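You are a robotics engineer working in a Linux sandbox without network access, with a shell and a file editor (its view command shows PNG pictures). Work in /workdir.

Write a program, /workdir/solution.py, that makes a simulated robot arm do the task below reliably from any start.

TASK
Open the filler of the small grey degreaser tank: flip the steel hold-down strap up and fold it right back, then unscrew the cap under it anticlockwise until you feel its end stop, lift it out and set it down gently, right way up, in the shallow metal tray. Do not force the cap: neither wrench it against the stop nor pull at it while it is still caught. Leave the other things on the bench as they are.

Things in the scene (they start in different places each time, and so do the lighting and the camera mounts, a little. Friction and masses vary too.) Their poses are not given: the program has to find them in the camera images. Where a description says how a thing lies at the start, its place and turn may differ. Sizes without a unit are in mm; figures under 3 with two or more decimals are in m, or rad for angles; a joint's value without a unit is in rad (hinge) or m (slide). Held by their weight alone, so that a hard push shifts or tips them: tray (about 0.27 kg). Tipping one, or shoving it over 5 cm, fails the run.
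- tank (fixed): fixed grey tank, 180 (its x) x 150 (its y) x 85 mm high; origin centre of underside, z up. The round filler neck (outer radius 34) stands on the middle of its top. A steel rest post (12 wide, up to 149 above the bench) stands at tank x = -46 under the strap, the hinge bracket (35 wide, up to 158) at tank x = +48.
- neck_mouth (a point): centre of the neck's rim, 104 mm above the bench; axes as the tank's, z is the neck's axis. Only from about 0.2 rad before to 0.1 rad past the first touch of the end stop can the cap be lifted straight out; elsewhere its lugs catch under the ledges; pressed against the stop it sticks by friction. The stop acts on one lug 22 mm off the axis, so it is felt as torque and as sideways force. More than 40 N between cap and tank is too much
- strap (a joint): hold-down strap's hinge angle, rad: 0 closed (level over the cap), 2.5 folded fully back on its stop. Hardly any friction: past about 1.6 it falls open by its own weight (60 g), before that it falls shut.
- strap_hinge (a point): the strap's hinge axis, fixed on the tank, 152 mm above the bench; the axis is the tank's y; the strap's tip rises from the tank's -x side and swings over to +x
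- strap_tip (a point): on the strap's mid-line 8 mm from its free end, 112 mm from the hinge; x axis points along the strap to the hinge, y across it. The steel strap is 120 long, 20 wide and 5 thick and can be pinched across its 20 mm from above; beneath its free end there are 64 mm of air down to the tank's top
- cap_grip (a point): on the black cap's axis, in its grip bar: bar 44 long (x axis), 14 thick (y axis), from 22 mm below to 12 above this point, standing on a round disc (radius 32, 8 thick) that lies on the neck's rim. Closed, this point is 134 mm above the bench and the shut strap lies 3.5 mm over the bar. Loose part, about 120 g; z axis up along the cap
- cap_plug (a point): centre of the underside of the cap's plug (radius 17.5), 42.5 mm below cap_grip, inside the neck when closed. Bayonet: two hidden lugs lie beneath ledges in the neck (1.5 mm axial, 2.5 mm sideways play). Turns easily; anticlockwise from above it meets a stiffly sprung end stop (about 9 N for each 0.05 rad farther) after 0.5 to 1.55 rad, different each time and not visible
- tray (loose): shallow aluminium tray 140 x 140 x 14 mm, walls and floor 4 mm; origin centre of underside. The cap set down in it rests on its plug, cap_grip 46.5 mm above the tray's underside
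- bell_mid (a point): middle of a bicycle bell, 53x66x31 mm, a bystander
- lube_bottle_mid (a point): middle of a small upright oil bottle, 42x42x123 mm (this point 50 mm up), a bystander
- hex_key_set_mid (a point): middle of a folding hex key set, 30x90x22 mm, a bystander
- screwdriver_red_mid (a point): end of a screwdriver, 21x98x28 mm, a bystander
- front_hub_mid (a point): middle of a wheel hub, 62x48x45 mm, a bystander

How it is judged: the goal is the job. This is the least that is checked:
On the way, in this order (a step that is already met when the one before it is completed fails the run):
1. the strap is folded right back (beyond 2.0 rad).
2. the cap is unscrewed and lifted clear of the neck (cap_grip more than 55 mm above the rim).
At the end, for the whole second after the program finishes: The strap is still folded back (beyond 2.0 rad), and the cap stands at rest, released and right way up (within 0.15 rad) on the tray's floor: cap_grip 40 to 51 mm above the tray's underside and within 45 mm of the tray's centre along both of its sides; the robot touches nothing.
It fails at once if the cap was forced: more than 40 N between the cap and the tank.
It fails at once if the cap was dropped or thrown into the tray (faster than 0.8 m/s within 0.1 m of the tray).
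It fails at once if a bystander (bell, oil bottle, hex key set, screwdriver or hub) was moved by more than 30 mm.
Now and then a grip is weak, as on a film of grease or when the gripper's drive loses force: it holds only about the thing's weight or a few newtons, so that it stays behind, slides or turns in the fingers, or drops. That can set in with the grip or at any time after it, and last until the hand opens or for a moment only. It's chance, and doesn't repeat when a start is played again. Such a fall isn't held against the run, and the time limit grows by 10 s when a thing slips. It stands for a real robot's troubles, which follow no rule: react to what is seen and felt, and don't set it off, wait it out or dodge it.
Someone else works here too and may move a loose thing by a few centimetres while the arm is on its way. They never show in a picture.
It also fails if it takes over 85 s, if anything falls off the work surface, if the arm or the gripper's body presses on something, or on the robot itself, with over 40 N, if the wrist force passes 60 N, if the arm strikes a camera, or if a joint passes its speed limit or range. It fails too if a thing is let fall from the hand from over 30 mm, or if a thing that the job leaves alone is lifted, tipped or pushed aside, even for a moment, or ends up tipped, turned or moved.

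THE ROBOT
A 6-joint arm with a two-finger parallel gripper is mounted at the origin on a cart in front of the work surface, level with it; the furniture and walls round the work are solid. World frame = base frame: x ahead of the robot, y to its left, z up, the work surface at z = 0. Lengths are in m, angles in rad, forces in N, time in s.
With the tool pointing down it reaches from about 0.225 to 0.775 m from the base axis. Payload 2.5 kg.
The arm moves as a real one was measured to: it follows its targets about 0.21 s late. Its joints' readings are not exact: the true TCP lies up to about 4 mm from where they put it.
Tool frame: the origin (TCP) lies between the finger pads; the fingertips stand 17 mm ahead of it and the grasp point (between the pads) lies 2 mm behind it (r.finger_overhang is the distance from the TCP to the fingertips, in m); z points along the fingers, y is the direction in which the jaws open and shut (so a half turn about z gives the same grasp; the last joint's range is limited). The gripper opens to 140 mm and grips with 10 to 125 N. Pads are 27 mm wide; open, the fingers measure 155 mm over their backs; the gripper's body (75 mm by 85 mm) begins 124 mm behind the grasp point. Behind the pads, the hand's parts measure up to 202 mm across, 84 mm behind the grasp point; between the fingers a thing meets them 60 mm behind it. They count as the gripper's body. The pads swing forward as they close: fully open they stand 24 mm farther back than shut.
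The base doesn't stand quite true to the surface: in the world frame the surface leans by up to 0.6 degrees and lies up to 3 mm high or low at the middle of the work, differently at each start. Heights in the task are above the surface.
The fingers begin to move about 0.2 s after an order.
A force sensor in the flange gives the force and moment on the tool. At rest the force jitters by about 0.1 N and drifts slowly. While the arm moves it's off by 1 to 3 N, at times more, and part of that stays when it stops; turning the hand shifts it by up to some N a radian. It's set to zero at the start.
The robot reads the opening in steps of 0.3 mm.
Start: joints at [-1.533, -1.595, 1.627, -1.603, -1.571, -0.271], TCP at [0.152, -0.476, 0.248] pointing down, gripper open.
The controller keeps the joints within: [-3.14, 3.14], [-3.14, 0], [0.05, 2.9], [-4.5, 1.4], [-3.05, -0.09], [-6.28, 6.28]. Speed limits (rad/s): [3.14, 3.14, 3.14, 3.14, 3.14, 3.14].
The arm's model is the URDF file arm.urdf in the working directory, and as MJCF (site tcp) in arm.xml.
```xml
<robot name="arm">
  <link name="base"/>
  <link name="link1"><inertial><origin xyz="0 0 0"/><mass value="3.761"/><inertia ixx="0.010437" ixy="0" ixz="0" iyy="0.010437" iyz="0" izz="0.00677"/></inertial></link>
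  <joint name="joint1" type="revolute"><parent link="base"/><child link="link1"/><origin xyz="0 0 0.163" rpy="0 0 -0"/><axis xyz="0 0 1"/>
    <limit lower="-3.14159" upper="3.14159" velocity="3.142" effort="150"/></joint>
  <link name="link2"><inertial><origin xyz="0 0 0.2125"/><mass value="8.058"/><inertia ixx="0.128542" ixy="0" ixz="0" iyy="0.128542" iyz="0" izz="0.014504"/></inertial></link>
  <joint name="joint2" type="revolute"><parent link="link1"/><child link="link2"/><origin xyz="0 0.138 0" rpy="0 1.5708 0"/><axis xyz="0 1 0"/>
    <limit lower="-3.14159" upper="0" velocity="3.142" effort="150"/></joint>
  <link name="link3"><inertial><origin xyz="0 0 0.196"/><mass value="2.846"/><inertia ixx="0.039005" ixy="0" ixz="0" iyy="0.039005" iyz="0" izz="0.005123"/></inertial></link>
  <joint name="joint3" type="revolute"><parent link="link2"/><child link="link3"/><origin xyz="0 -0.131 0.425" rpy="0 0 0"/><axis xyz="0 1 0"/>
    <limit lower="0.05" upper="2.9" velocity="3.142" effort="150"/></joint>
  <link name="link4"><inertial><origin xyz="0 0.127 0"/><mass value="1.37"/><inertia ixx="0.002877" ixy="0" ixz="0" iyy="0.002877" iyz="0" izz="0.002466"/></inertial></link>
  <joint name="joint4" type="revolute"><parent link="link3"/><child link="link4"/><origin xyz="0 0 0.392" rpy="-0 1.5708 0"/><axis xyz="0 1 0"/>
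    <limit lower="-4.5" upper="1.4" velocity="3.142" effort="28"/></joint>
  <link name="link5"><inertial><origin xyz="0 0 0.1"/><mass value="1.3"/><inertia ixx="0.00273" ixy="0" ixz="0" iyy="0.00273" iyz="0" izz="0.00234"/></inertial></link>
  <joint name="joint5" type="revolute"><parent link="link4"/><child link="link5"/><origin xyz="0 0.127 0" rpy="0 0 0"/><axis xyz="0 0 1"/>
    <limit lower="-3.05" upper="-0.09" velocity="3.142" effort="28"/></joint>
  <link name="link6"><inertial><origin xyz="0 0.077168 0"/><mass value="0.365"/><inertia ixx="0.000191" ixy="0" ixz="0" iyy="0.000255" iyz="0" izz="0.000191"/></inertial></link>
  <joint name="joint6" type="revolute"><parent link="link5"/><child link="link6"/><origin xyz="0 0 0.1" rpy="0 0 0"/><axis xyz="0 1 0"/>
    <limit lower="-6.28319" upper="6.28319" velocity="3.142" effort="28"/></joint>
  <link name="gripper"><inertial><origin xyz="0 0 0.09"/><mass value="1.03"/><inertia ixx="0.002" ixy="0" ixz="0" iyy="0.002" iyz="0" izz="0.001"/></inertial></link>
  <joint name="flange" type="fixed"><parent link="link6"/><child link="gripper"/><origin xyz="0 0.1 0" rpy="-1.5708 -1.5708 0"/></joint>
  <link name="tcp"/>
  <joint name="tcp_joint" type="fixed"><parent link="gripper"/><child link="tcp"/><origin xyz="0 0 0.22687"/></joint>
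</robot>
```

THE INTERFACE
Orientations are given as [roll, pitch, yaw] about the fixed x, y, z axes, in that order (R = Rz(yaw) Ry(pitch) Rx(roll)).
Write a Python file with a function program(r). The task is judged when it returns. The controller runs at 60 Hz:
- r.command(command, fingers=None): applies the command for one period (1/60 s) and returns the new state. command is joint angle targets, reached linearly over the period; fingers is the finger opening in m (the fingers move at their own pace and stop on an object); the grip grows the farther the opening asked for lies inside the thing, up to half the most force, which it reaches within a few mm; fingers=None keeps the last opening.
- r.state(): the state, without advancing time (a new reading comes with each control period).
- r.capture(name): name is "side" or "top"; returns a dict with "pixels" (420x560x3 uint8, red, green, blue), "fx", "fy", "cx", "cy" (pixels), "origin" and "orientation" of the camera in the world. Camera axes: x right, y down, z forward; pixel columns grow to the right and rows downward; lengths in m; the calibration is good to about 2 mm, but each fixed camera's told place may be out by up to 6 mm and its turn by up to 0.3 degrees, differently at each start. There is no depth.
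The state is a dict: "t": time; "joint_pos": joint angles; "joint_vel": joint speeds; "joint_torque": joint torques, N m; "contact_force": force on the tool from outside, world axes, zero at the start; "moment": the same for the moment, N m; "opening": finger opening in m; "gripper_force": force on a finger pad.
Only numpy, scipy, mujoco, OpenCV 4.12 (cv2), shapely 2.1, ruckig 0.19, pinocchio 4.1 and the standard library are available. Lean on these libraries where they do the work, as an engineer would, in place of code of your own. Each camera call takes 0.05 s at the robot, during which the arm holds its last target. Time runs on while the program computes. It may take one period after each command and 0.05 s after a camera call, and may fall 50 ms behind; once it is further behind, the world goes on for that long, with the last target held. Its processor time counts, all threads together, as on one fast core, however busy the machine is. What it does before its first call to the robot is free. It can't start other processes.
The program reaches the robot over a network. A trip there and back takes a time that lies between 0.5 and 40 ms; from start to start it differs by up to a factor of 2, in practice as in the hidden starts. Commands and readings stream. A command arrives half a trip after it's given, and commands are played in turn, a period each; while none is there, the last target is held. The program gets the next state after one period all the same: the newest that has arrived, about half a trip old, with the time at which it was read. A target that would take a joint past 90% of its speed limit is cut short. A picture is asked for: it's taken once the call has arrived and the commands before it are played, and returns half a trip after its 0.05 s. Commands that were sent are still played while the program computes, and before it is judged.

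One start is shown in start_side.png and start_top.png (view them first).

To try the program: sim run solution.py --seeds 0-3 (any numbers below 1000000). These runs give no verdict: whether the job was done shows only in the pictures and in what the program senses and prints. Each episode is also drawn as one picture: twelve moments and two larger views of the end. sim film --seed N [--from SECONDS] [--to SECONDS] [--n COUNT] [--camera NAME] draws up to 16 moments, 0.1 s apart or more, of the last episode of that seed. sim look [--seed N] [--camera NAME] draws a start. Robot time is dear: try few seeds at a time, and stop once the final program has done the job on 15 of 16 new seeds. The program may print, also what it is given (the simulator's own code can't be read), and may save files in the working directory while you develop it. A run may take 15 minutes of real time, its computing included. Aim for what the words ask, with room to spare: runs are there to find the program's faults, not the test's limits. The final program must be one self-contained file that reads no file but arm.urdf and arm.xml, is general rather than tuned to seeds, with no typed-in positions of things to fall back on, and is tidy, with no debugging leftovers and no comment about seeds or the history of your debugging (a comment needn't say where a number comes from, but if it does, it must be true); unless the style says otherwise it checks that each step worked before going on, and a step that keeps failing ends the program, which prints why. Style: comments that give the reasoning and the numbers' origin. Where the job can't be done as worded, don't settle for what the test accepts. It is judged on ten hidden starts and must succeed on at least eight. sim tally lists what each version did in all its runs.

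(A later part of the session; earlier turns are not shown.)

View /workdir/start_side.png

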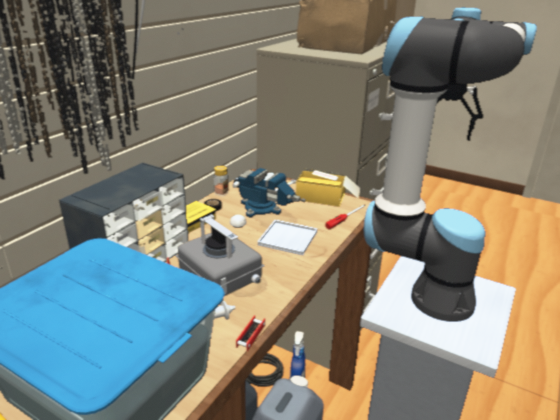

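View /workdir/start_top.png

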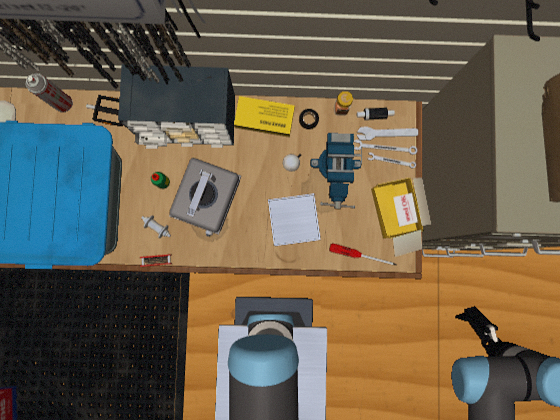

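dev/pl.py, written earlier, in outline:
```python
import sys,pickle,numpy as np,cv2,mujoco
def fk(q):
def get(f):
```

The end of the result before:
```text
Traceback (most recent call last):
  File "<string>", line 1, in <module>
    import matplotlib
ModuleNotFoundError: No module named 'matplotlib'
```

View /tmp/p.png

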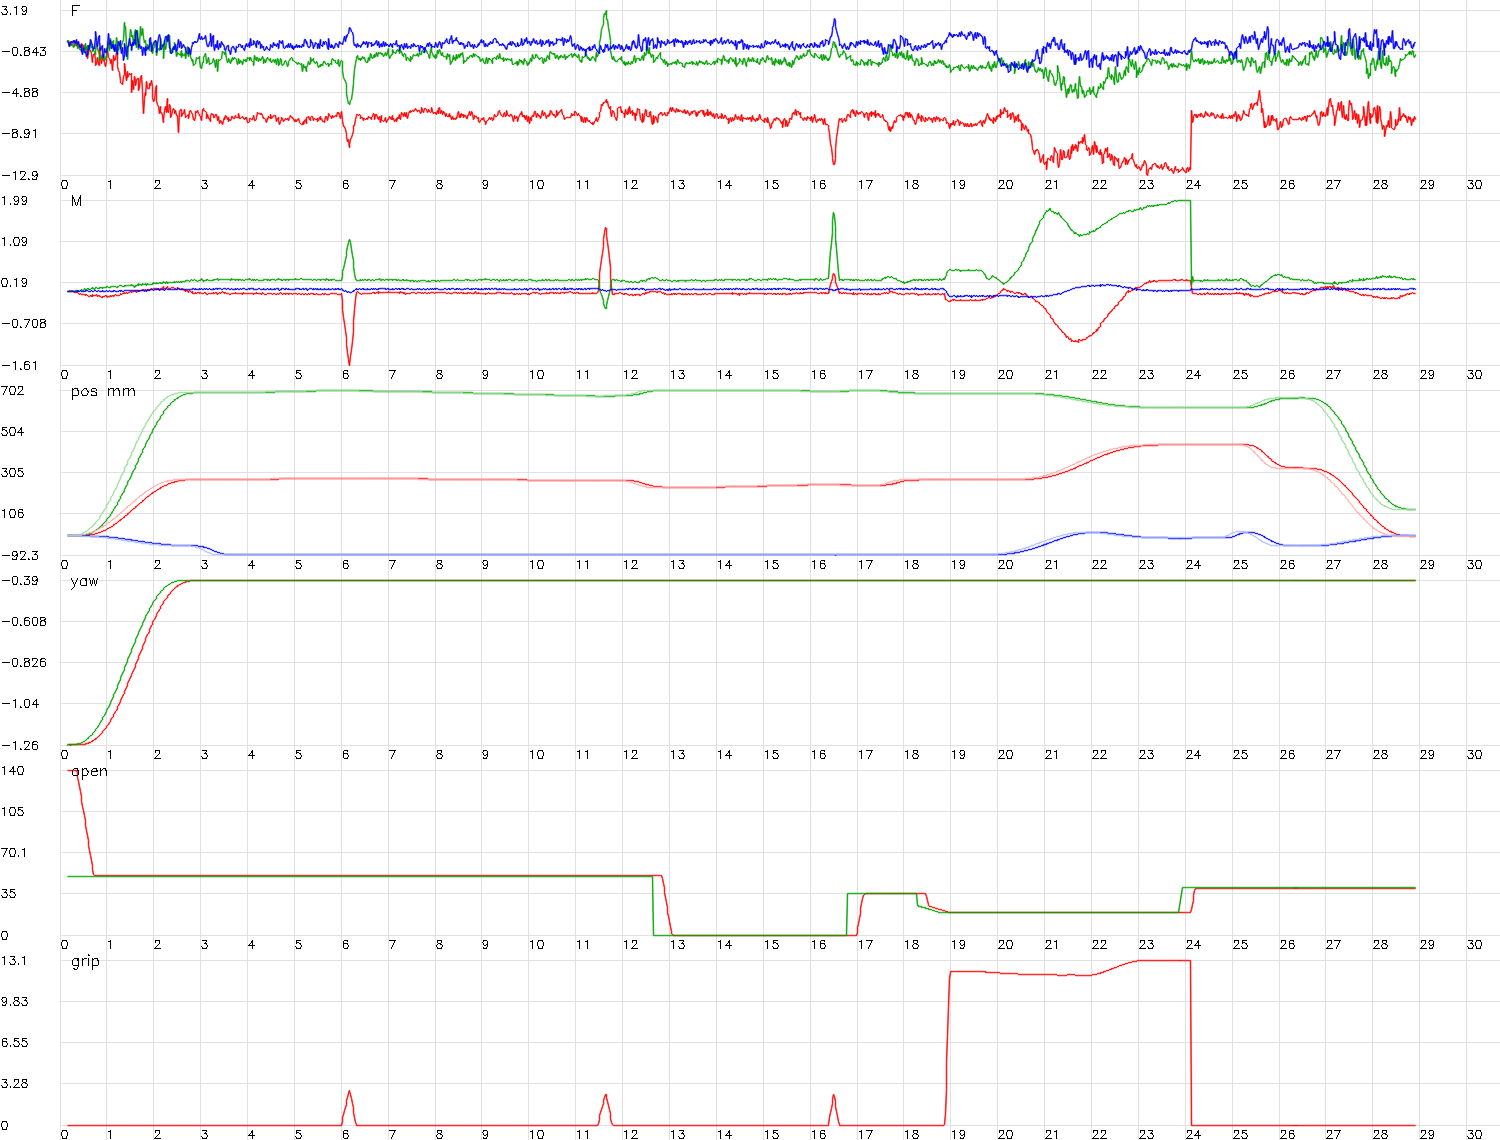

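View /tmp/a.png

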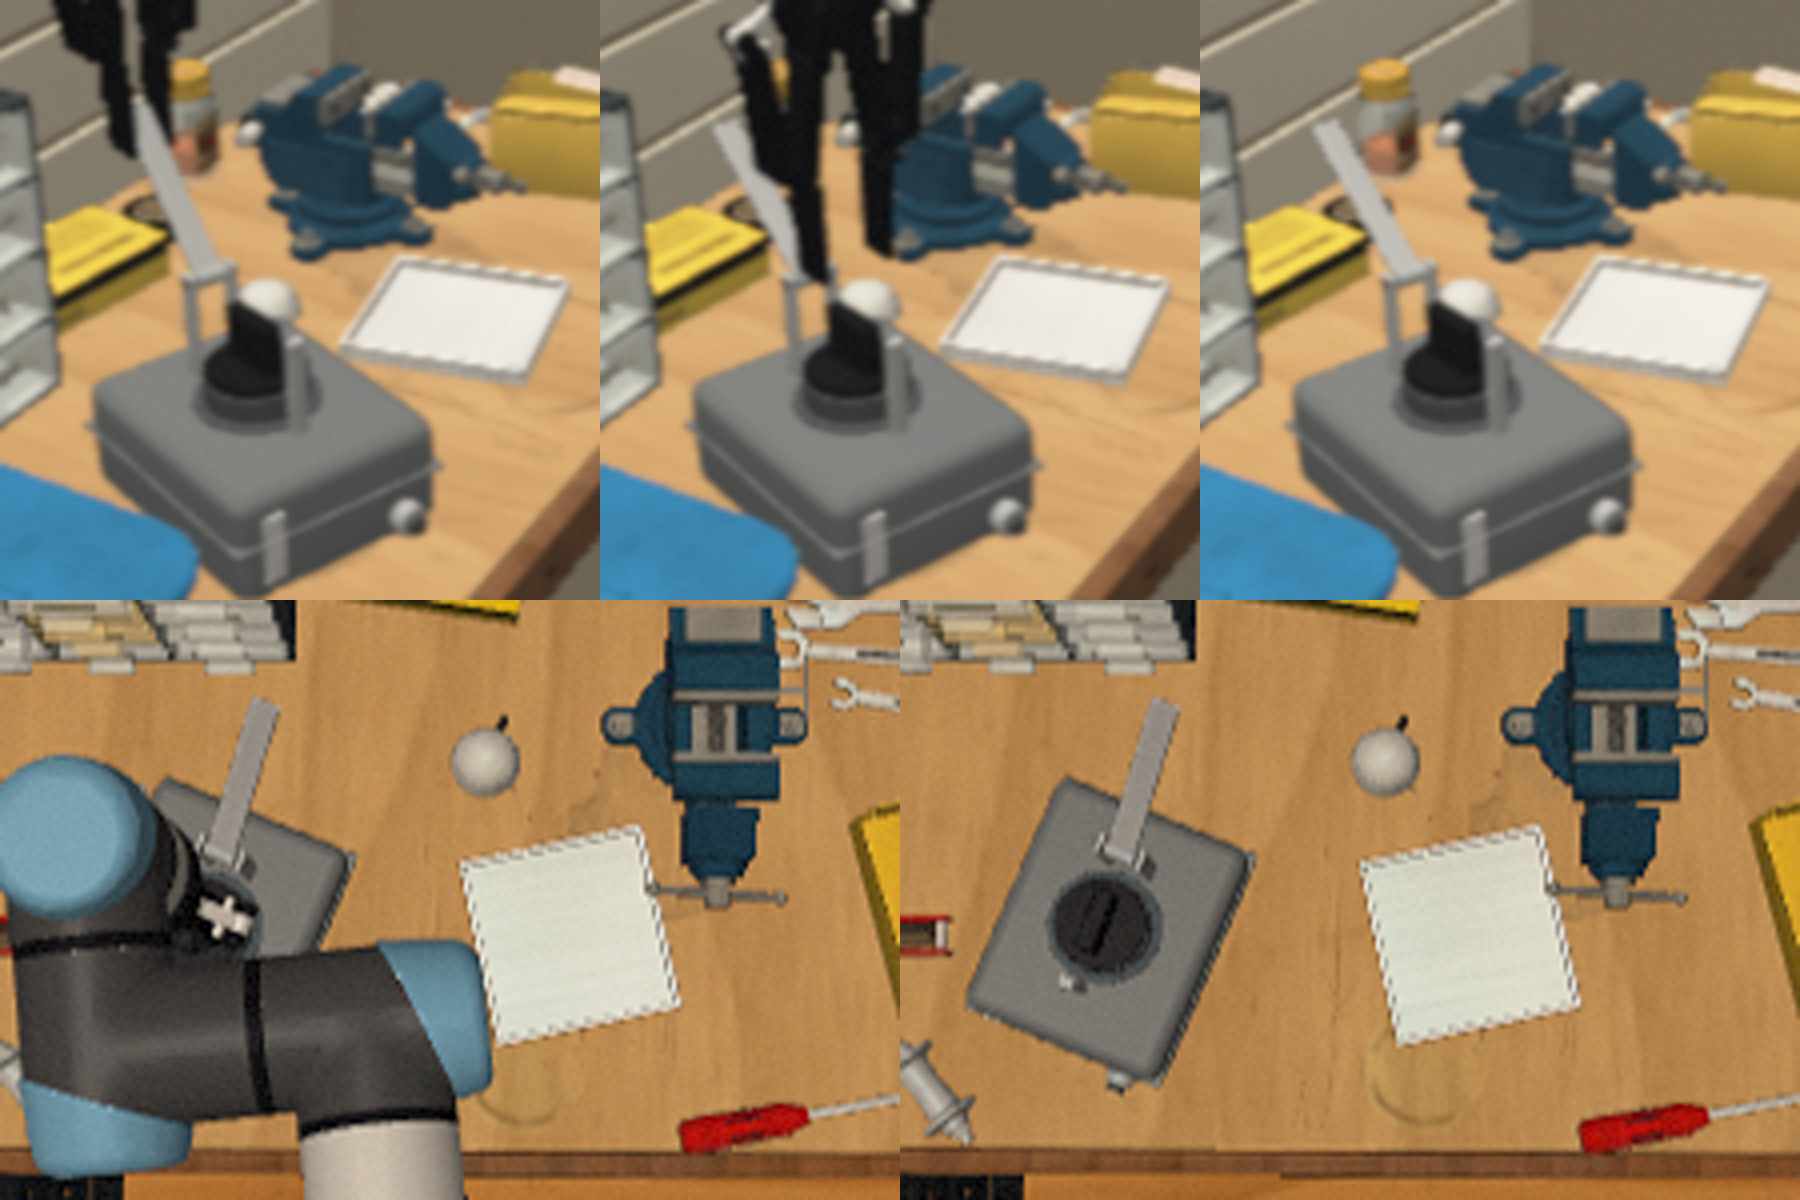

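```bash
cd /workdir/dev; cat > e2.py <<'E'
def program(r):
    np.set_printoptions(precision=4,suppress=True)
    v=View(r.capture("top")); r.capture("side"); tank=find_tank(v)[0]; tray=find_tray(v,tank)[0]
    arm=Arm(r); print(tank,tray)
    A=rot_z(tank[2]); R=A@DOWN
    if R[:,0]@arm.R[:,0]<0: R=rot_z(np.pi)@R
    arm.fingers=0.05
    arm.move(place(tank,[-.062,0,.2]),R,speed=0.33)
    arm.move(place(tank,[-.062,0,.156]),speed=.1)
    a=arm.touch(A[:,1],.03,.012); op=arm.read("opening")
    y=((a-[*tank[:2],0])@A)[1]-op/2+.01-.0004
    arm.move(place(tank,[-.102,y,.156]),speed=.1)
    arm.fingers=0.0; arm.wait(.2)
    c=arm.touch(A[:,0],.035,.012); lc=(c-[*tank[:2],0])@A
    x=lc[0]+.0135+.072-.0004; print(x,y)
    tank[:2]=place(tank,[x,y,0])[:2]
    arm.fingers=.035; arm.wait(.4)
    arm.move(place(tank,[-.062,0,.156]),speed=.1)
    arm.wait(.1)
    arm.fingers=.019
    arm.wait(.6)
    for a in ease(np.linspace(0,1,180))*2.3:
        arm.step(place(tank,[HINGE_X-.11*np.cos(a),0,.156+.11*np.sin(a)]))
    arm.wait(.2)
    print("strap",arm.read("opening"),arm.read("gripper_force"))
    arm.fingers=.036; arm.wait(.5)
    arm.move(arm.p+[0,0,.03])
    look=np.r_[tank[:2]*.26/np.linalg.norm(tank[:2]),.25]
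    arm.move(look,speed=.35);arm.wait(.2)
    print("tray",find_tray(View(r.capture("top")),tank));r.capture("side")
    arm.move(place(tank,[0,0,.2]))
    arm.move(place(tank,[0,0,.139]),speed=.1);arm.wait(.2)
    arm.fingers=.013;arm.wait(.5);arm.fingers=.008;arm.wait(.5)
    print("cap",arm.read("opening"),arm.read("gripper_force"))
    M0=arm.read("moment",10)[2]
    for a in np.arange(0,1.8,.25*DT):
        arm.step(R=rot_z(a)@R)
        if M0-arm.read("moment",3)[2]>.15: break
    Rm=arm.pose()[1]@R.T; a=np.arctan2(Rm[1,0],Rm[0,0]); print("stop",a,arm.log[-1]['t'])
    arm.step(R=rot_z(a-.03)@R)
    arm.move(arm.p,rot_z(a-.10)@R);arm.wait(.3)
    r.capture("top");r.capture("side")
    h=arm.touch(np.array([0,0,1.]),.014,.012,6); print("lift",h)
    if h is not None: return
    arm.move(place(tank,[0,0,.185]),speed=.08)
    arm.move(place(tank,[0,-.13,.185]),speed=.15);r.capture("side")
    arm.move(np.r_[tray[:2],.13],DOWN if arm.R[0,0]>0 else rot_z(np.pi)@DOWN,speed=.15)
    arm.wait(.2);r.capture("top");r.capture("side")
    arm.move(np.r_[tray[:2],.08],speed=.1)
    h=arm.touch(np.array([0,0,-1.]),.045,.015,3); print("down",h,arm.read("opening"))
    arm.move(h);arm.fingers=.036;arm.wait(.5)
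    arm.move(arm.p+[0,0,.12])
    arm.move(np.r_[tray[:2]*.26/np.linalg.norm(tray[:2]),.25]);arm.wait(.3)
    print("tray",find_tray(View(r.capture("top")),tank));r.capture("side")
E
cat vis.py mot.py e2.py rec.py > x.py; cd ..; time sim run dev/x.py --seeds 1-4
```

```text
seed 1: ran (27.34 s, 0.22 s of it while the program computed)
  peaks (forces smoothed over 0.04 s; joint_speed as a share of its limit): {'wrist_N': 47.84, 'joint_speed': 0.85}
  printed:
    [0.4914 0.1316 0.3561] [ 0.4152 -0.0853 -0.1019]
    0.002988600345017825 -0.009278176974853749
    strap 0.0195 11.707209348678589
    tray (array([ 0.4153, -0.0854, -0.1033]), np.float64(0.7630531191825867), np.float64(0.8429433703422546), np.float64(0.2301013171672821))
    cap 0.011399999999999999 61.77450895309448
    stop 1.16919047336469 24.275
    lift [0.4975 0.1239 0.1396]
    log /workdir/dev/logs/3799_14166.pkl
seed 2: ran (26.8 s, 0.24 s of it while the program computed)
  peaks (forces smoothed over 0.04 s; joint_speed as a share of its limit): {'wrist_N': 44.39, 'joint_speed': 0.49}
  printed:
    [ 0.5205  0.1616 -0.3333] [ 0.5111 -0.0465 -0.0411]
    -0.0026186816384109078 -0.0053408957481086905
    strap 0.0195 12.618212252855301
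    tray (array([ 0.511 , -0.0466, -0.0385]), np.float64(0.7500227689743042), np.float64(0.8467316627502441), np.float64(0.3127744495868683))
    cap 0.011399999999999999 61.79060339927673
    stop 0.9607492099569841 23.7
    lift [0.5162 0.1574 0.1397]
    log /workdir/dev/logs/3519_14438.pkl
seed 3: ran (28.82 s, 0.23 s of it while the program computed)
  peaks (forces smoothed over 0.04 s; joint_speed as a share of its limit): {'wrist_N': 46.51, 'joint_speed': 0.6}; upsets: ['tray was moved 25 mm at 1.9 s']
  printed:
    [0.415  0.2432 0.0696] [ 0.4727  0.0058 -0.0398]
    0.001245955594197085 0.0044684723649731145
    strap 0.0195 12.6903335750103
    tray (array([ 0.4598,  0.027 , -0.0299]), np.float64(0.777687132358551), np.float64(0.8644399046897888), np.float64(0.24202480912208557))
    cap 0.011099999999999999 61.5670371055603
    stop 1.2606302927553377 25.7083
    lift [0.416  0.2476 0.1398]
    log /workdir/dev/logs/3554_14359.pkl
seed 4: ran (29.58 s, 0.24 s of it while the program computed)
  peaks (forces smoothed over 0.04 s; joint_speed as a share of its limit): {'wrist_N': 47.46, 'joint_speed': 0.58}
  printed:
    [ 0.4564  0.2431 -0.3439] [ 0.4149 -0.0686 -0.0425]
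    0.005726166034339048 -0.003353882496752696
    strap 0.0195 11.603580117225647
    tray (array([ 0.4149, -0.0686, -0.0428]), np.float64(0.7936478853225708), np.float64(0.8302906155586243), np.float64(0.19857443869113922))
    cap 0.011399999999999999 61.90939664840698
    stop 1.4522067310586069 26.5
    lift [0.4607 0.2379 0.1396]
    log /workdir/dev/logs/3783_14160.pkl
seed 1 drawn, picture: /workdir/pics/film_27_1.png
seed 2 drawn, picture: /workdir/pics/film_27_2.png
seed 3 drawn, picture: /workdir/pics/film_27_3.png
seed 4 drawn, picture: /workdir/pics/film_27_4.png
4 run

real	0m58.844s
user	0m0.053s
sys	0m0.007s
```

```bash
cd /workdir/dev; python pl.py logs/3799_14166.pkl 17 27.5; python pl.py logs/3799_14166.pkl 3 15 /tmp/q.png
```

View /tmp/p.png

View /tmp/q.png

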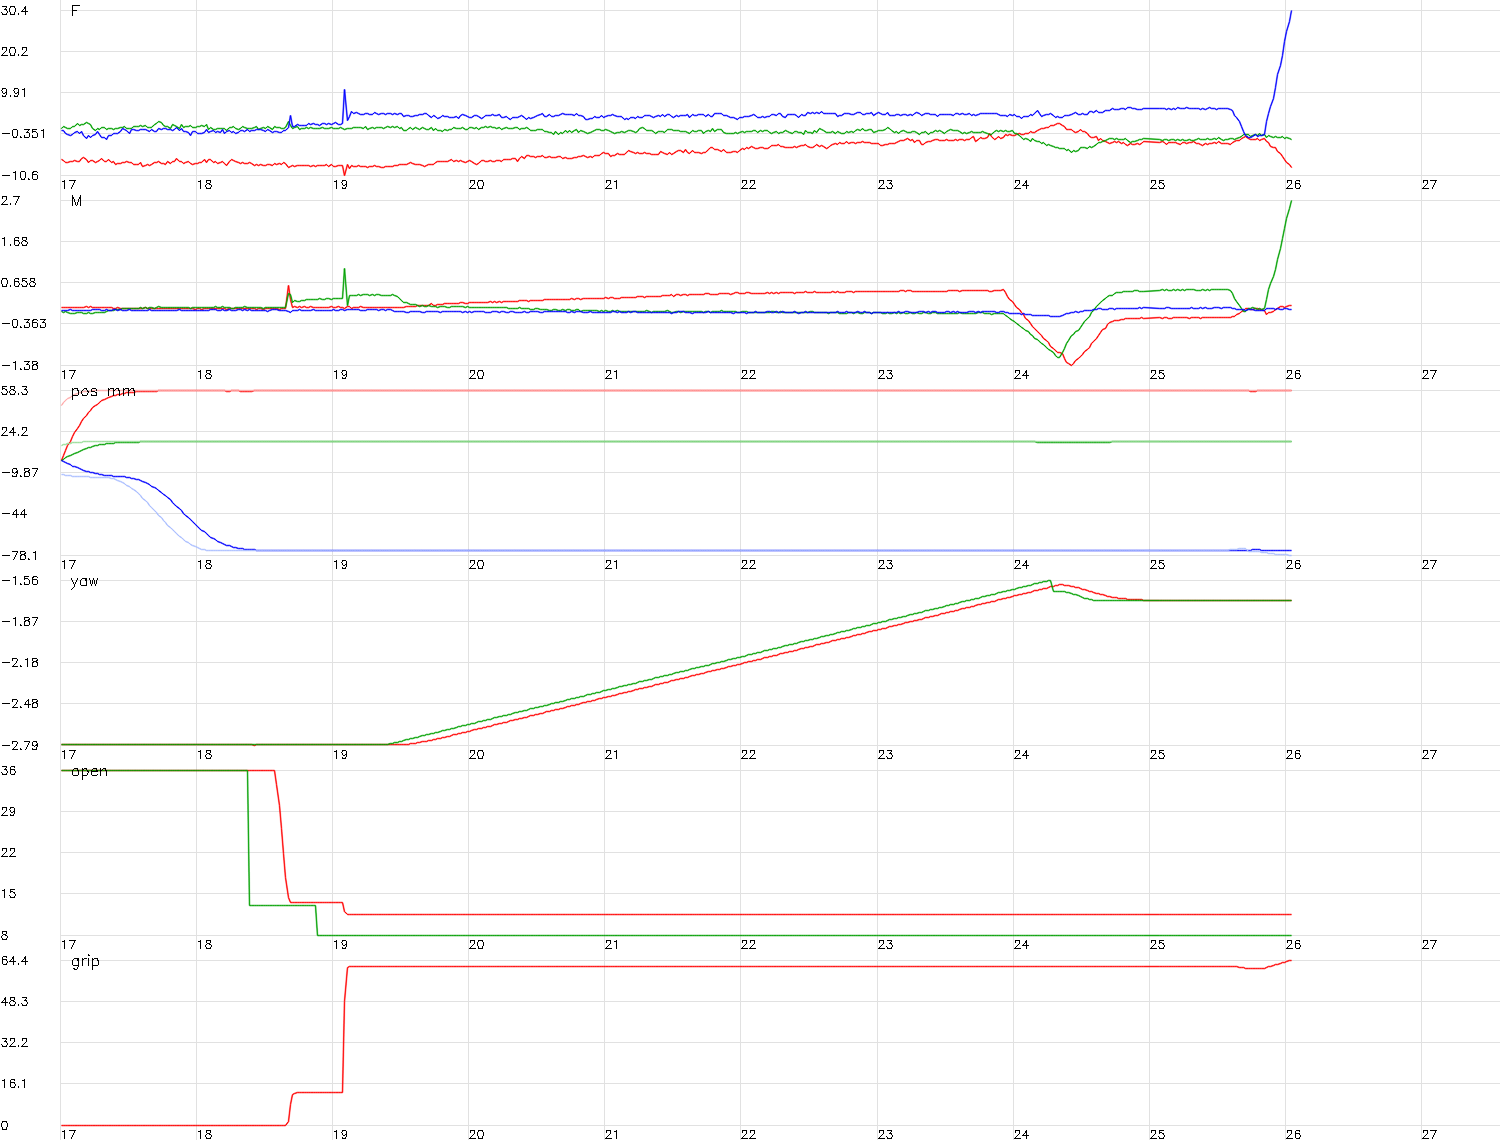

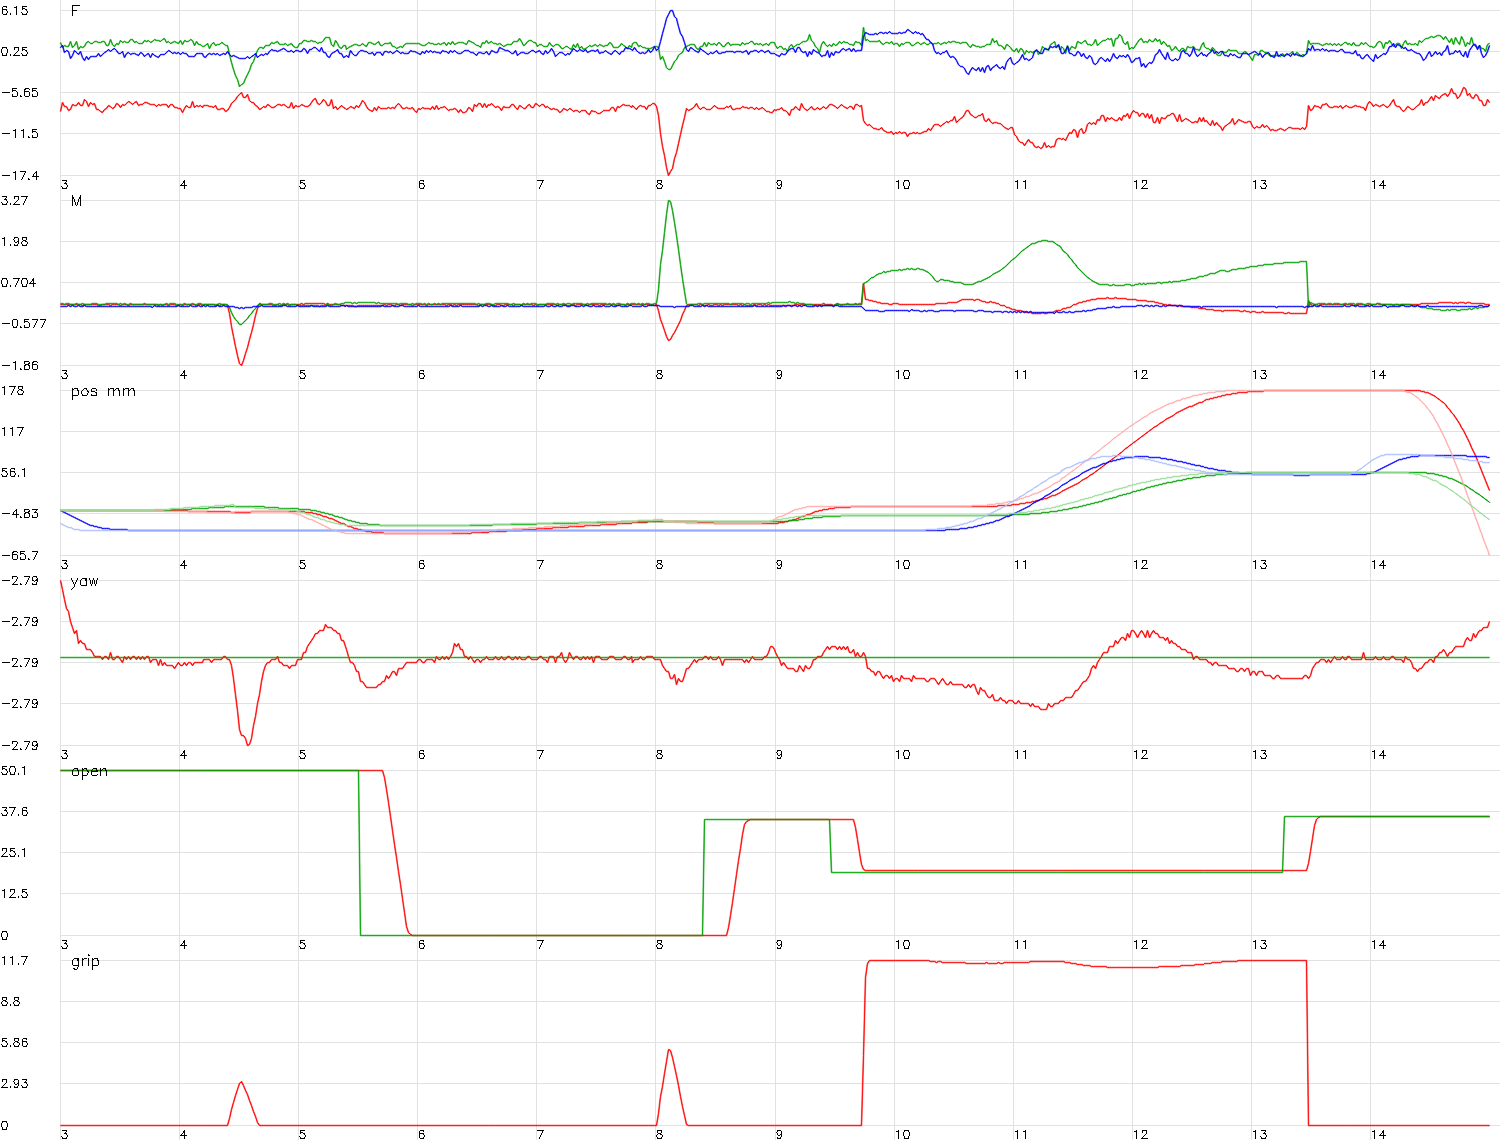

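```bash
cd /workdir/dev; cat > e3.py <<'E'
UP=np.array([0,0,1.])
def program(r):
    np.set_printoptions(precision=4,suppress=True)
    v=View(r.capture("top")); r.capture("side"); tank=find_tank(v)[0]; tray=find_tray(v,tank)[0]
    arm=Arm(r); print(tank,tray)
    A=rot_z(tank[2]); R=A@DOWN
    if R[:,0]@arm.R[:,0]<0: R=rot_z(np.pi)@R
    arm.fingers=0.06
    arm.move(place(tank,[-.058,0,.2]),R,speed=0.3)
    arm.move(place(tank,[-.058,0,.156]),speed=.1)
    a=arm.touch(A[:,1],.04,.014); op=arm.read("opening")
    y=((a-[*tank[:2],0])@A)[1]-op/2+.01-.0004
    arm.move(place(tank,[-.1035,y,.156]),speed=.1)
    arm.fingers=0.0; arm.wait(.2)
    c=arm.touch(A[:,0],.038,.012); lc=(c-[*tank[:2],0])@A
    x=lc[0]+.0135+.072-.0004; print(x,y)
    tank[:2]=place(tank,[x,y,0])[:2]
    arm.fingers=.035; arm.wait(.4)
    arm.move(place(tank,[-.062,0,.156]),speed=.1)
    arm.wait(.1)
    arm.fingers=.019
    arm.wait(.6)
    for a in ease(np.linspace(0,1,180))*2.3:
        arm.step(place(tank,[HINGE_X-.11*np.cos(a),0,.156+.11*np.sin(a)]))
    arm.wait(.2)
    print("strap",arm.read("opening"),arm.read("gripper_force"))
    ok=arm.read("opening")>.0193
    arm.fingers=.036; arm.wait(.5)
    arm.move(arm.p+[0,0,.03])
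    look=np.r_[tank[:2]*.27/np.linalg.norm(tank[:2]),.25]
    arm.move(look,speed=.28);arm.wait(.2)
    tray=find_tray(View(r.capture("top")),tank)[0];print(tray);r.capture("side")
    if not ok: return
    arm.move(place(tank,[0,0,.2]))
    arm.move(place(tank,[0,0,.139]),speed=.1);arm.wait(.3)
    fz=arm.read("contact_force",10)[2]
    arm.fingers=.013;arm.wait(.4);arm.fingers=.008;arm.wait(.1)
    arm.move(arm.p+.0007*UP);arm.wait(.3)
    print("cap",arm.read("opening"),arm.read("gripper_force"),arm.read("contact_force")[2]-fz)
    for a in np.arange(0,1.8,.3*DT):
        arm.step(R=rot_z(a)@R)
        M0=np.median([s["moment"][2] for s in arm.log[-45:-20]])
        if M0-arm.read("moment",3)[2]>.1 or arm.read("opening")>.0145: break
    Rm=arm.pose()[1]@R.T; a=np.arctan2(Rm[1,0],Rm[0,0]); print("stop",a,arm.log[-1]['t'])
    arm.step(R=rot_z(a-.03)@R)
    arm.move(arm.p,rot_z(a-.14)@R);arm.wait(.1)
    r.capture("top");r.capture("side")
    p0=arm.p
    for s in np.arange(0,.014,.01*DT):
        arm.step(p0+s*UP)
        if fz-arm.read("contact_force")[2]>7:
            print("caught",s);arm.step(p0);arm.wait(.5);return
    arm.move(place(tank,[0,0,.185]),speed=.08)
    arm.move(place(tank,[0,-.125,.185]),speed=.15);r.capture("side")
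    arm.move(np.r_[tray[:2]-[.015,0],.15],DOWN if arm.R[0,0]>0 else rot_z(np.pi)@DOWN,speed=.15)
    arm.wait(.2);r.capture("top");r.capture("side")
    arm.move(np.r_[arm.p[:2],.08],speed=.1)
    h=arm.touch(-UP,.045,.015,3); print("down",h,arm.read("opening"))
    if h is not None: arm.move(h)
    arm.fingers=.036;arm.wait(.5)
    arm.move(arm.p+[0,0,.12])
    arm.move(np.r_[tray[:2]*.27/np.linalg.norm(tray[:2]),.25]);arm.wait(.3)
    print("tray",find_tray(View(r.capture("top")),tank));r.capture("side")
E
cat vis.py mot.py e3.py rec.py > x.py; cd ..; time sim run dev/x.py --seeds 5-12
```

```text
seed 5: ran (37.43 s, 0.4 s of it while the program computed)
  peaks (forces smoothed over 0.04 s; joint_speed as a share of its limit): {'wrist_N': 16.92, 'joint_speed': 0.49}
  printed:
    [ 0.4569  0.1742 -0.1778] [ 0.4615 -0.0447 -0.043 ]
    0.0005753505402836926 -0.0017694497648673188
    strap 0.0195 12.761601507663727
    [ 0.4616 -0.0447 -0.0427]
    cap 0.011399999999999999 61.063334941864014 -1.1306647874404039
    stop 0.8180597045818442 23.7333
    down [ 0.4466 -0.0447  0.0498] 0.011399999999999999
    tray (array([0.3735, 0.3963, 0.0264]), np.float64(0.24907423555850983), np.float64(0.3357214629650116), np.float64(0.30589058995246887))
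    log /workdir/dev/logs/3437_14429.pkl
seed 6: ran (39.35 s, 0.29 s of it while the program computed)
  peaks (forces smoothed over 0.04 s; joint_speed as a share of its limit): {'wrist_N': 17.52, 'joint_speed': 0.46}
  printed:
    [ 0.473   0.1328 -0.1024] [ 0.435  -0.1653 -0.284 ]
    0.0021612777309476918 -0.0003700496474437806
    strap 0.0195 12.33053132891655
    [ 0.435  -0.1652 -0.2827]
    cap 0.011399999999999999 61.275166273117065 -1.176555152935978
    stop 1.2431227457106162 25.2083
    down [ 0.4199 -0.1652  0.0515] 0.011399999999999999
    tray (array([ 0.4351, -0.1653, -0.2838]), np.float64(0.49225276708602905), np.float64(0.5757314562797546), np.float64(0.2990363538265228))
    log /workdir/dev/logs/3616_14443.pkl
seed 7: ran (40.36 s, 0.35 s of it while the program computed)
  peaks (forces smoothed over 0.04 s; joint_speed as a share of its limit): {'wrist_N': 19.81, 'joint_speed': 0.43}
  printed:
    [ 0.5324  0.1188 -0.2183] [ 0.3986 -0.1577 -0.1418]
    0.002163114468005542 -0.0006760437048587565
    strap 0.0195 14.710281044244766
    [ 0.3986 -0.1577 -0.1432]
    cap 0.011399999999999999 61.2516450881958 -1.0022504361413092
    stop 1.3329629947467183 26.0333
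    down [ 0.3836 -0.1576  0.0483] 0.011399999999999999
    tray (array([ 0.3987, -0.1574, -0.1451]), np.float64(0.5573443174362183), np.float64(0.6128678917884827), np.float64(0.3352131247520447))
    log /workdir/dev/logs/3622_14123.pkl
seed 8: ran (38.23 s, 0.32 s of it while the program computed)
  peaks (forces smoothed over 0.04 s; joint_speed as a share of its limit): {'wrist_N': 18.73, 'joint_speed': 0.47}; upsets: ['tray was moved 16 mm at 29.0 s']
  printed:
    [0.4833 0.1763 0.2288] [ 0.4437 -0.0652 -0.1898]
    0.0024305962322865695 0.0017658538874015556
    strap 0.0195 11.641561686992645
    [ 0.4437 -0.0654 -0.19  ]
    cap 0.011399999999999999 61.34495496749878 -1.3295640447881683
    stop 0.8379782869060576 24.4
    down [ 0.4287 -0.0653  0.0518] 0.011399999999999999
    tray (array([ 0.4528, -0.0523, -0.1887]), np.float64(0.5952903628349304), np.float64(0.6485864520072937), np.float64(0.27262091636657715))
    log /workdir/dev/logs/3486_14351.pkl
seed 9: ran (37.23 s, 0.35 s of it while the program computed)
  peaks (forces smoothed over 0.04 s; joint_speed as a share of its limit): {'wrist_N': 16.84, 'joint_speed': 0.47}; upsets: ['tray was moved 22 mm at 27.8 s']
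  printed:
    [0.5001 0.2056 0.2162] [ 0.5105 -0.0154 -0.2991]
    -0.0050219699909725855 -0.0019990692369836202
    strap 0.0195 11.028441041707993
    [ 0.5105 -0.0153 -0.2994]
    cap 0.011099999999999999 61.25241756439209 -1.3836823941841527
    stop 0.7680603612273146 23.5583
    down [ 0.4955 -0.0153  0.0523] 0.011099999999999999
    tray (array([ 0.374 ,  0.4303, -0.0523]), np.float64(0.2268187552690506), np.float64(0.26519614458084106), np.float64(0.19659686088562012))
    log /workdir/dev/logs/3499_14422.pkl
seed 10: ran (38.01 s, 0.33 s of it while the program computed)
  peaks (forces smoothed over 0.04 s; joint_speed as a share of its limit): {'wrist_N': 17.09, 'joint_speed': 0.49}
  printed:
    [ 0.4438  0.159  -0.2843] [ 0.4763 -0.0606  0.0476]
    0.0021057301412888947 -0.0033779131020949616
    strap 0.0195 12.197745889425278
    [ 0.4763 -0.0608  0.0449]
    cap 0.011399999999999999 61.26585602760315 -1.0830651626908119
    stop 1.0281812850034422 24.25
    down [ 0.4612 -0.0607  0.0508] 0.011399999999999999
    tray (array([ 0.4763, -0.061 ,  0.0474]), np.float64(0.5839024782180786), np.float64(0.6389436721801758), np.float64(0.3042747974395752))
    log /workdir/dev/logs/3672_14486.pkl
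seed 11: ran (41.25 s, 0.37 s of it while the program computed)
  peaks (forces smoothed over 0.04 s; joint_speed as a share of its limit): {'wrist_N': 19.59, 'joint_speed': 0.48}
  printed:
    [ 0.5034  0.1938 -0.3821] [ 0.4298 -0.0737  0.0975]
    0.008135251179570478 0.003569034281278682
    strap 0.0195 11.249492466449738
    [ 0.4297 -0.0738  0.1   ]
    cap 0.011099999999999999 61.22566819190979 -1.8507140211439337
    stop 1.4380259106214606 27.425
    down [ 0.4147 -0.0737  0.0518] 0.011099999999999999
    tray (array([ 0.4298, -0.0735,  0.0948]), np.float64(0.5855324864387512), np.float64(0.6394764184951782), np.float64(0.43463847041130066))
    log /workdir/dev/logs/3402_14104.pkl
seed 12: ran (39.65 s, 0.41 s of it while the program computed)
  peaks (forces smoothed over 0.04 s; joint_speed as a share of its limit): {'wrist_N': 17.7, 'joint_speed': 0.46}
  printed:
    [ 0.5184  0.1714 -0.2613] [ 0.4381 -0.0117 -0.2396]
    0.0015381175236690418 -0.004645173259158816
    strap 0.0195 11.675846725702286
    [ 0.4382 -0.0116 -0.2408]
    cap 0.011399999999999999 61.39716148376465 -1.2245226061018726
    stop 1.383051315379714 26.0
    down [ 0.4232 -0.0116  0.0515] 0.011399999999999999
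    tray (array([ 0.4383, -0.0121, -0.2424]), np.float64(0.5914637446403503), np.float64(0.6505406498908997), np.float64(0.2943766713142395))
    log /workdir/dev/logs/3404_14449.pkl
seed 5 drawn, picture: /workdir/pics/film_35_5.png
seed 6 drawn, picture: /workdir/pics/film_35_6.png
seed 7 drawn, picture: /workdir/pics/film_35_7.png
seed 8 drawn, picture: /workdir/pics/film_35_8.png
seed 9 drawn, picture: /workdir/pics/film_35_9.png
seed 10 drawn, picture: /workdir/pics/film_35_10.png
seed 11 drawn, picture: /workdir/pics/film_35_11.png
seed 12 drawn, picture: /workdir/pics/film_35_12.png
8 run

real	2m17.898s
user	0m0.038s
sys	0m0.007s
```

```bash
cd /workdir/dev; python pl.py logs/3402_14104.pkl 18 39; python -c "
from pl import *
z=lambda a:cv2.resize(a,None,fx=2,fy=2,interpolation=cv2.INTER_CUBIC)
rows=[]
for f in ('3437_14429','3499_14422','3486_14351','3622_14123','3402_14104'):
  L=get('logs/%s.pkl'%f)
  S=[s[2]['pixels'][...,::-1] for s in L['shots']]
  rows.append(np.hstack([z(S[i][135:295,175:370]) for i in (4,7,8,9,10)]))
cv2.imwrite('/tmp/a.png',np.vstack(rows))"
```

View /tmp/p.png

View /tmp/a.png

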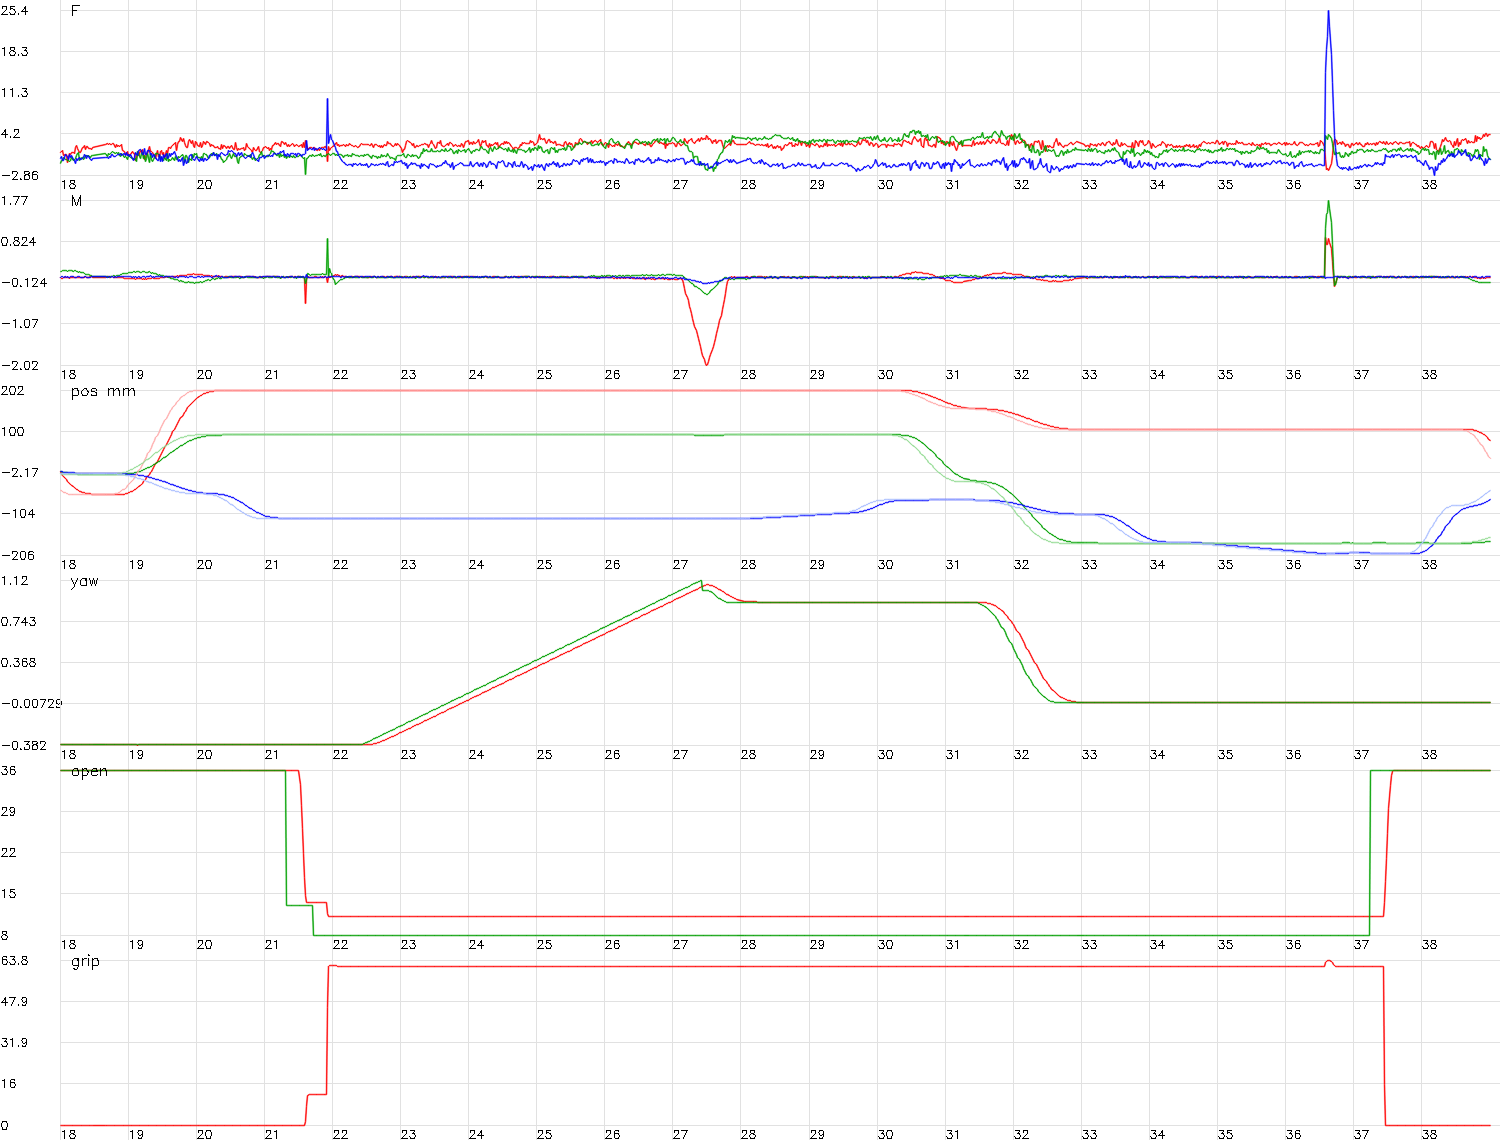

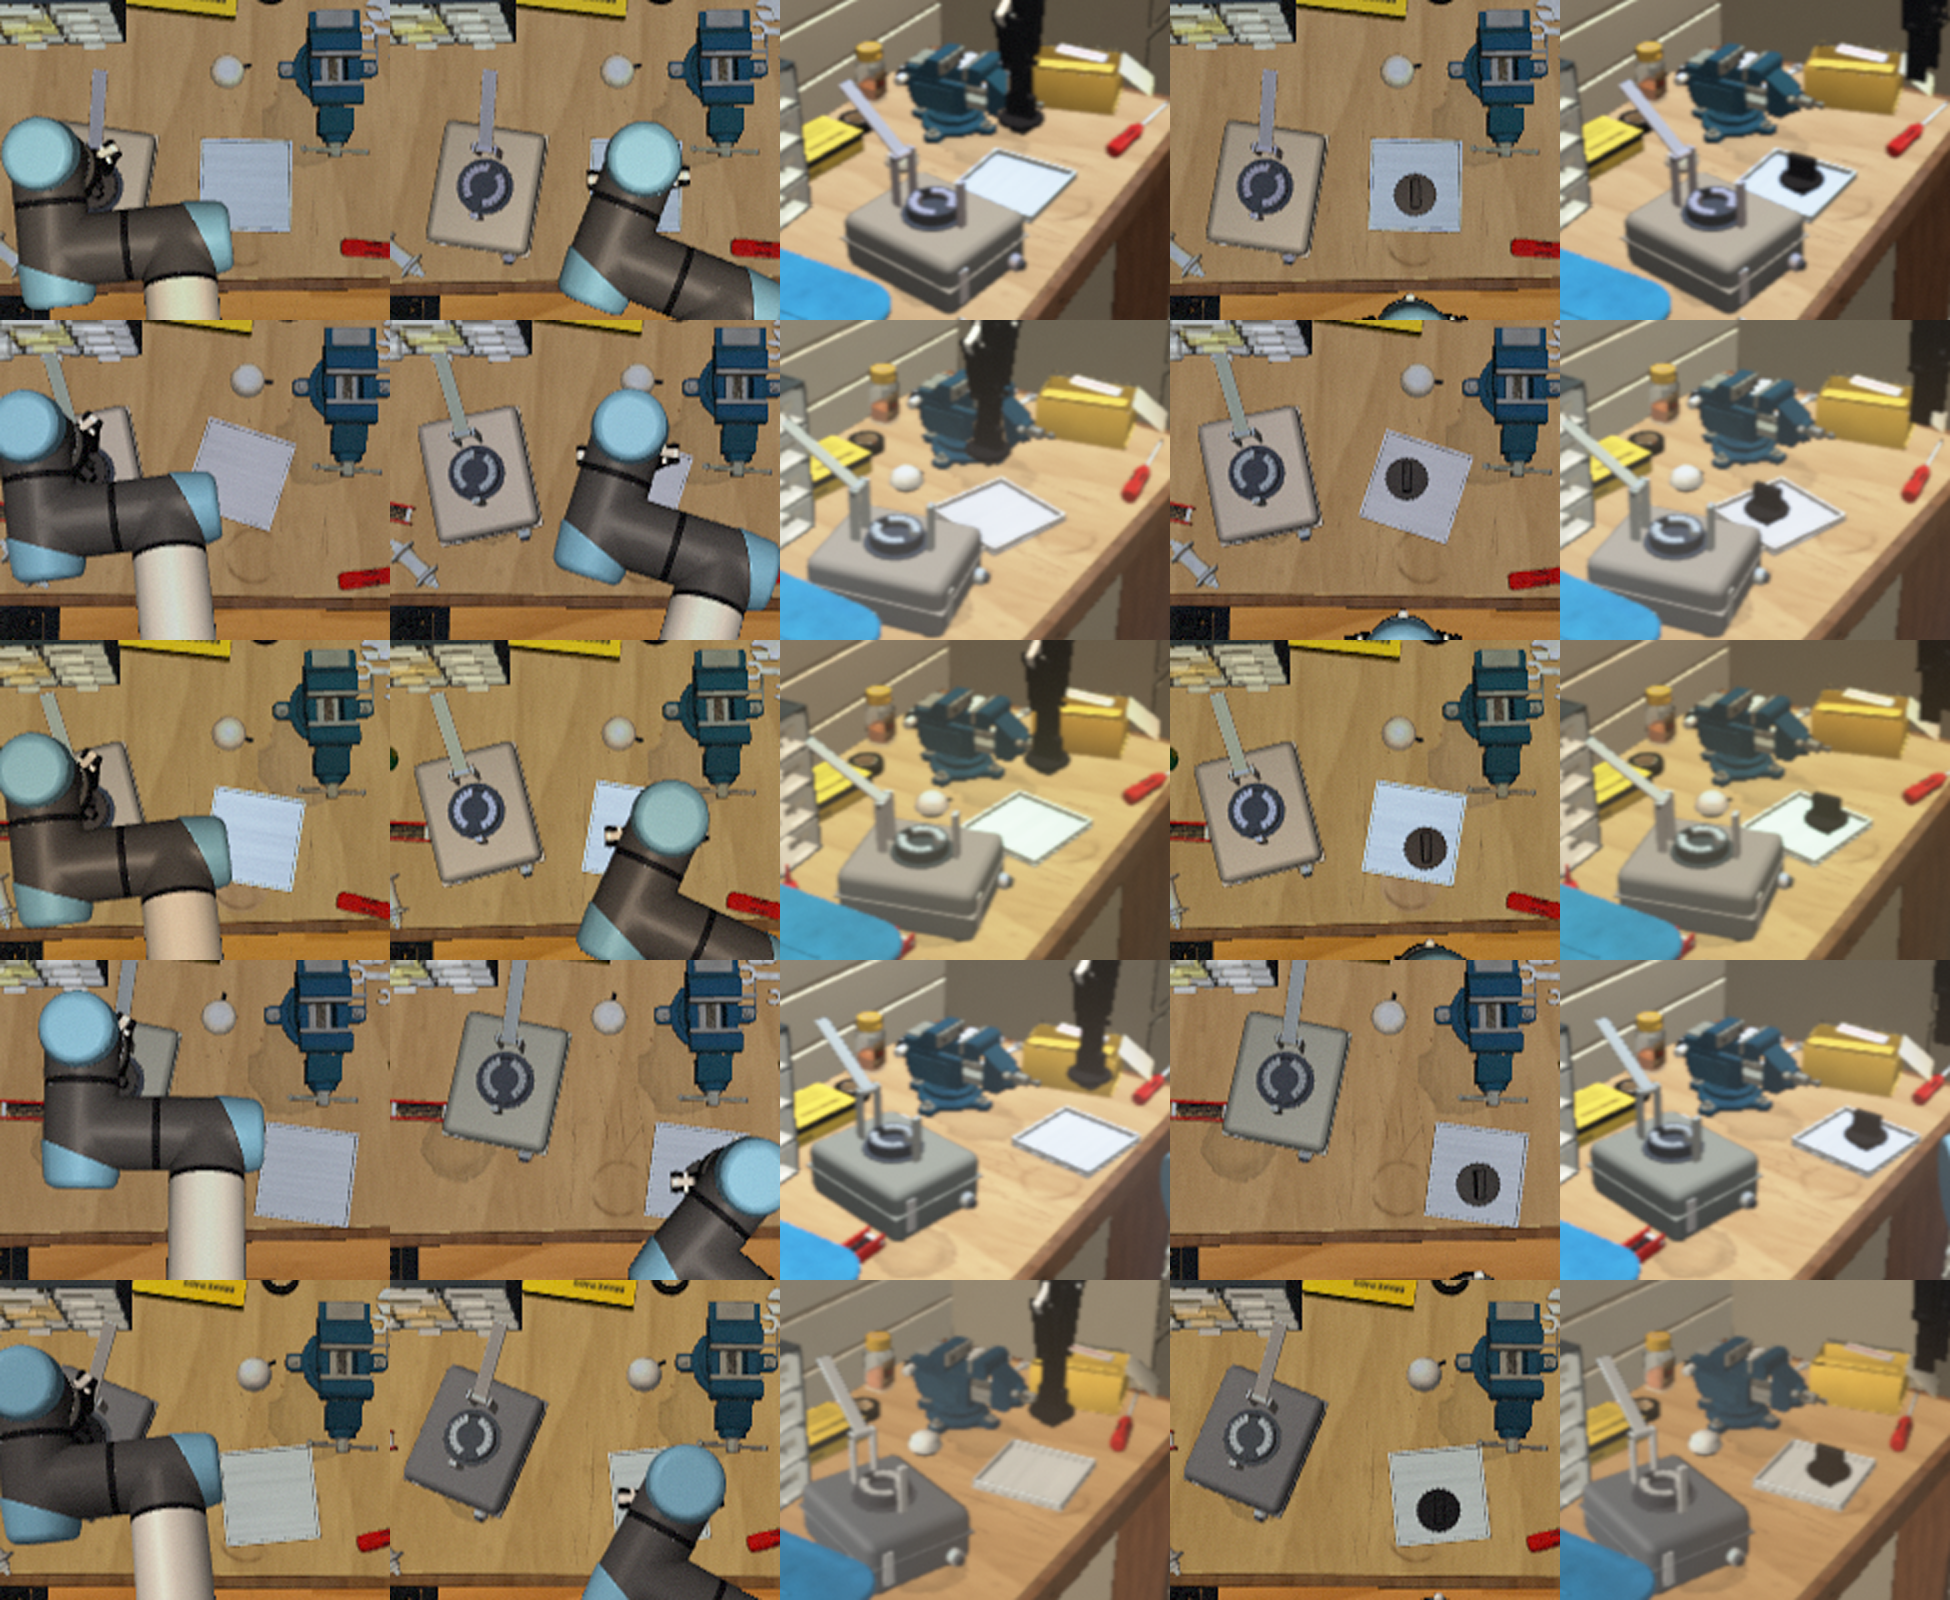

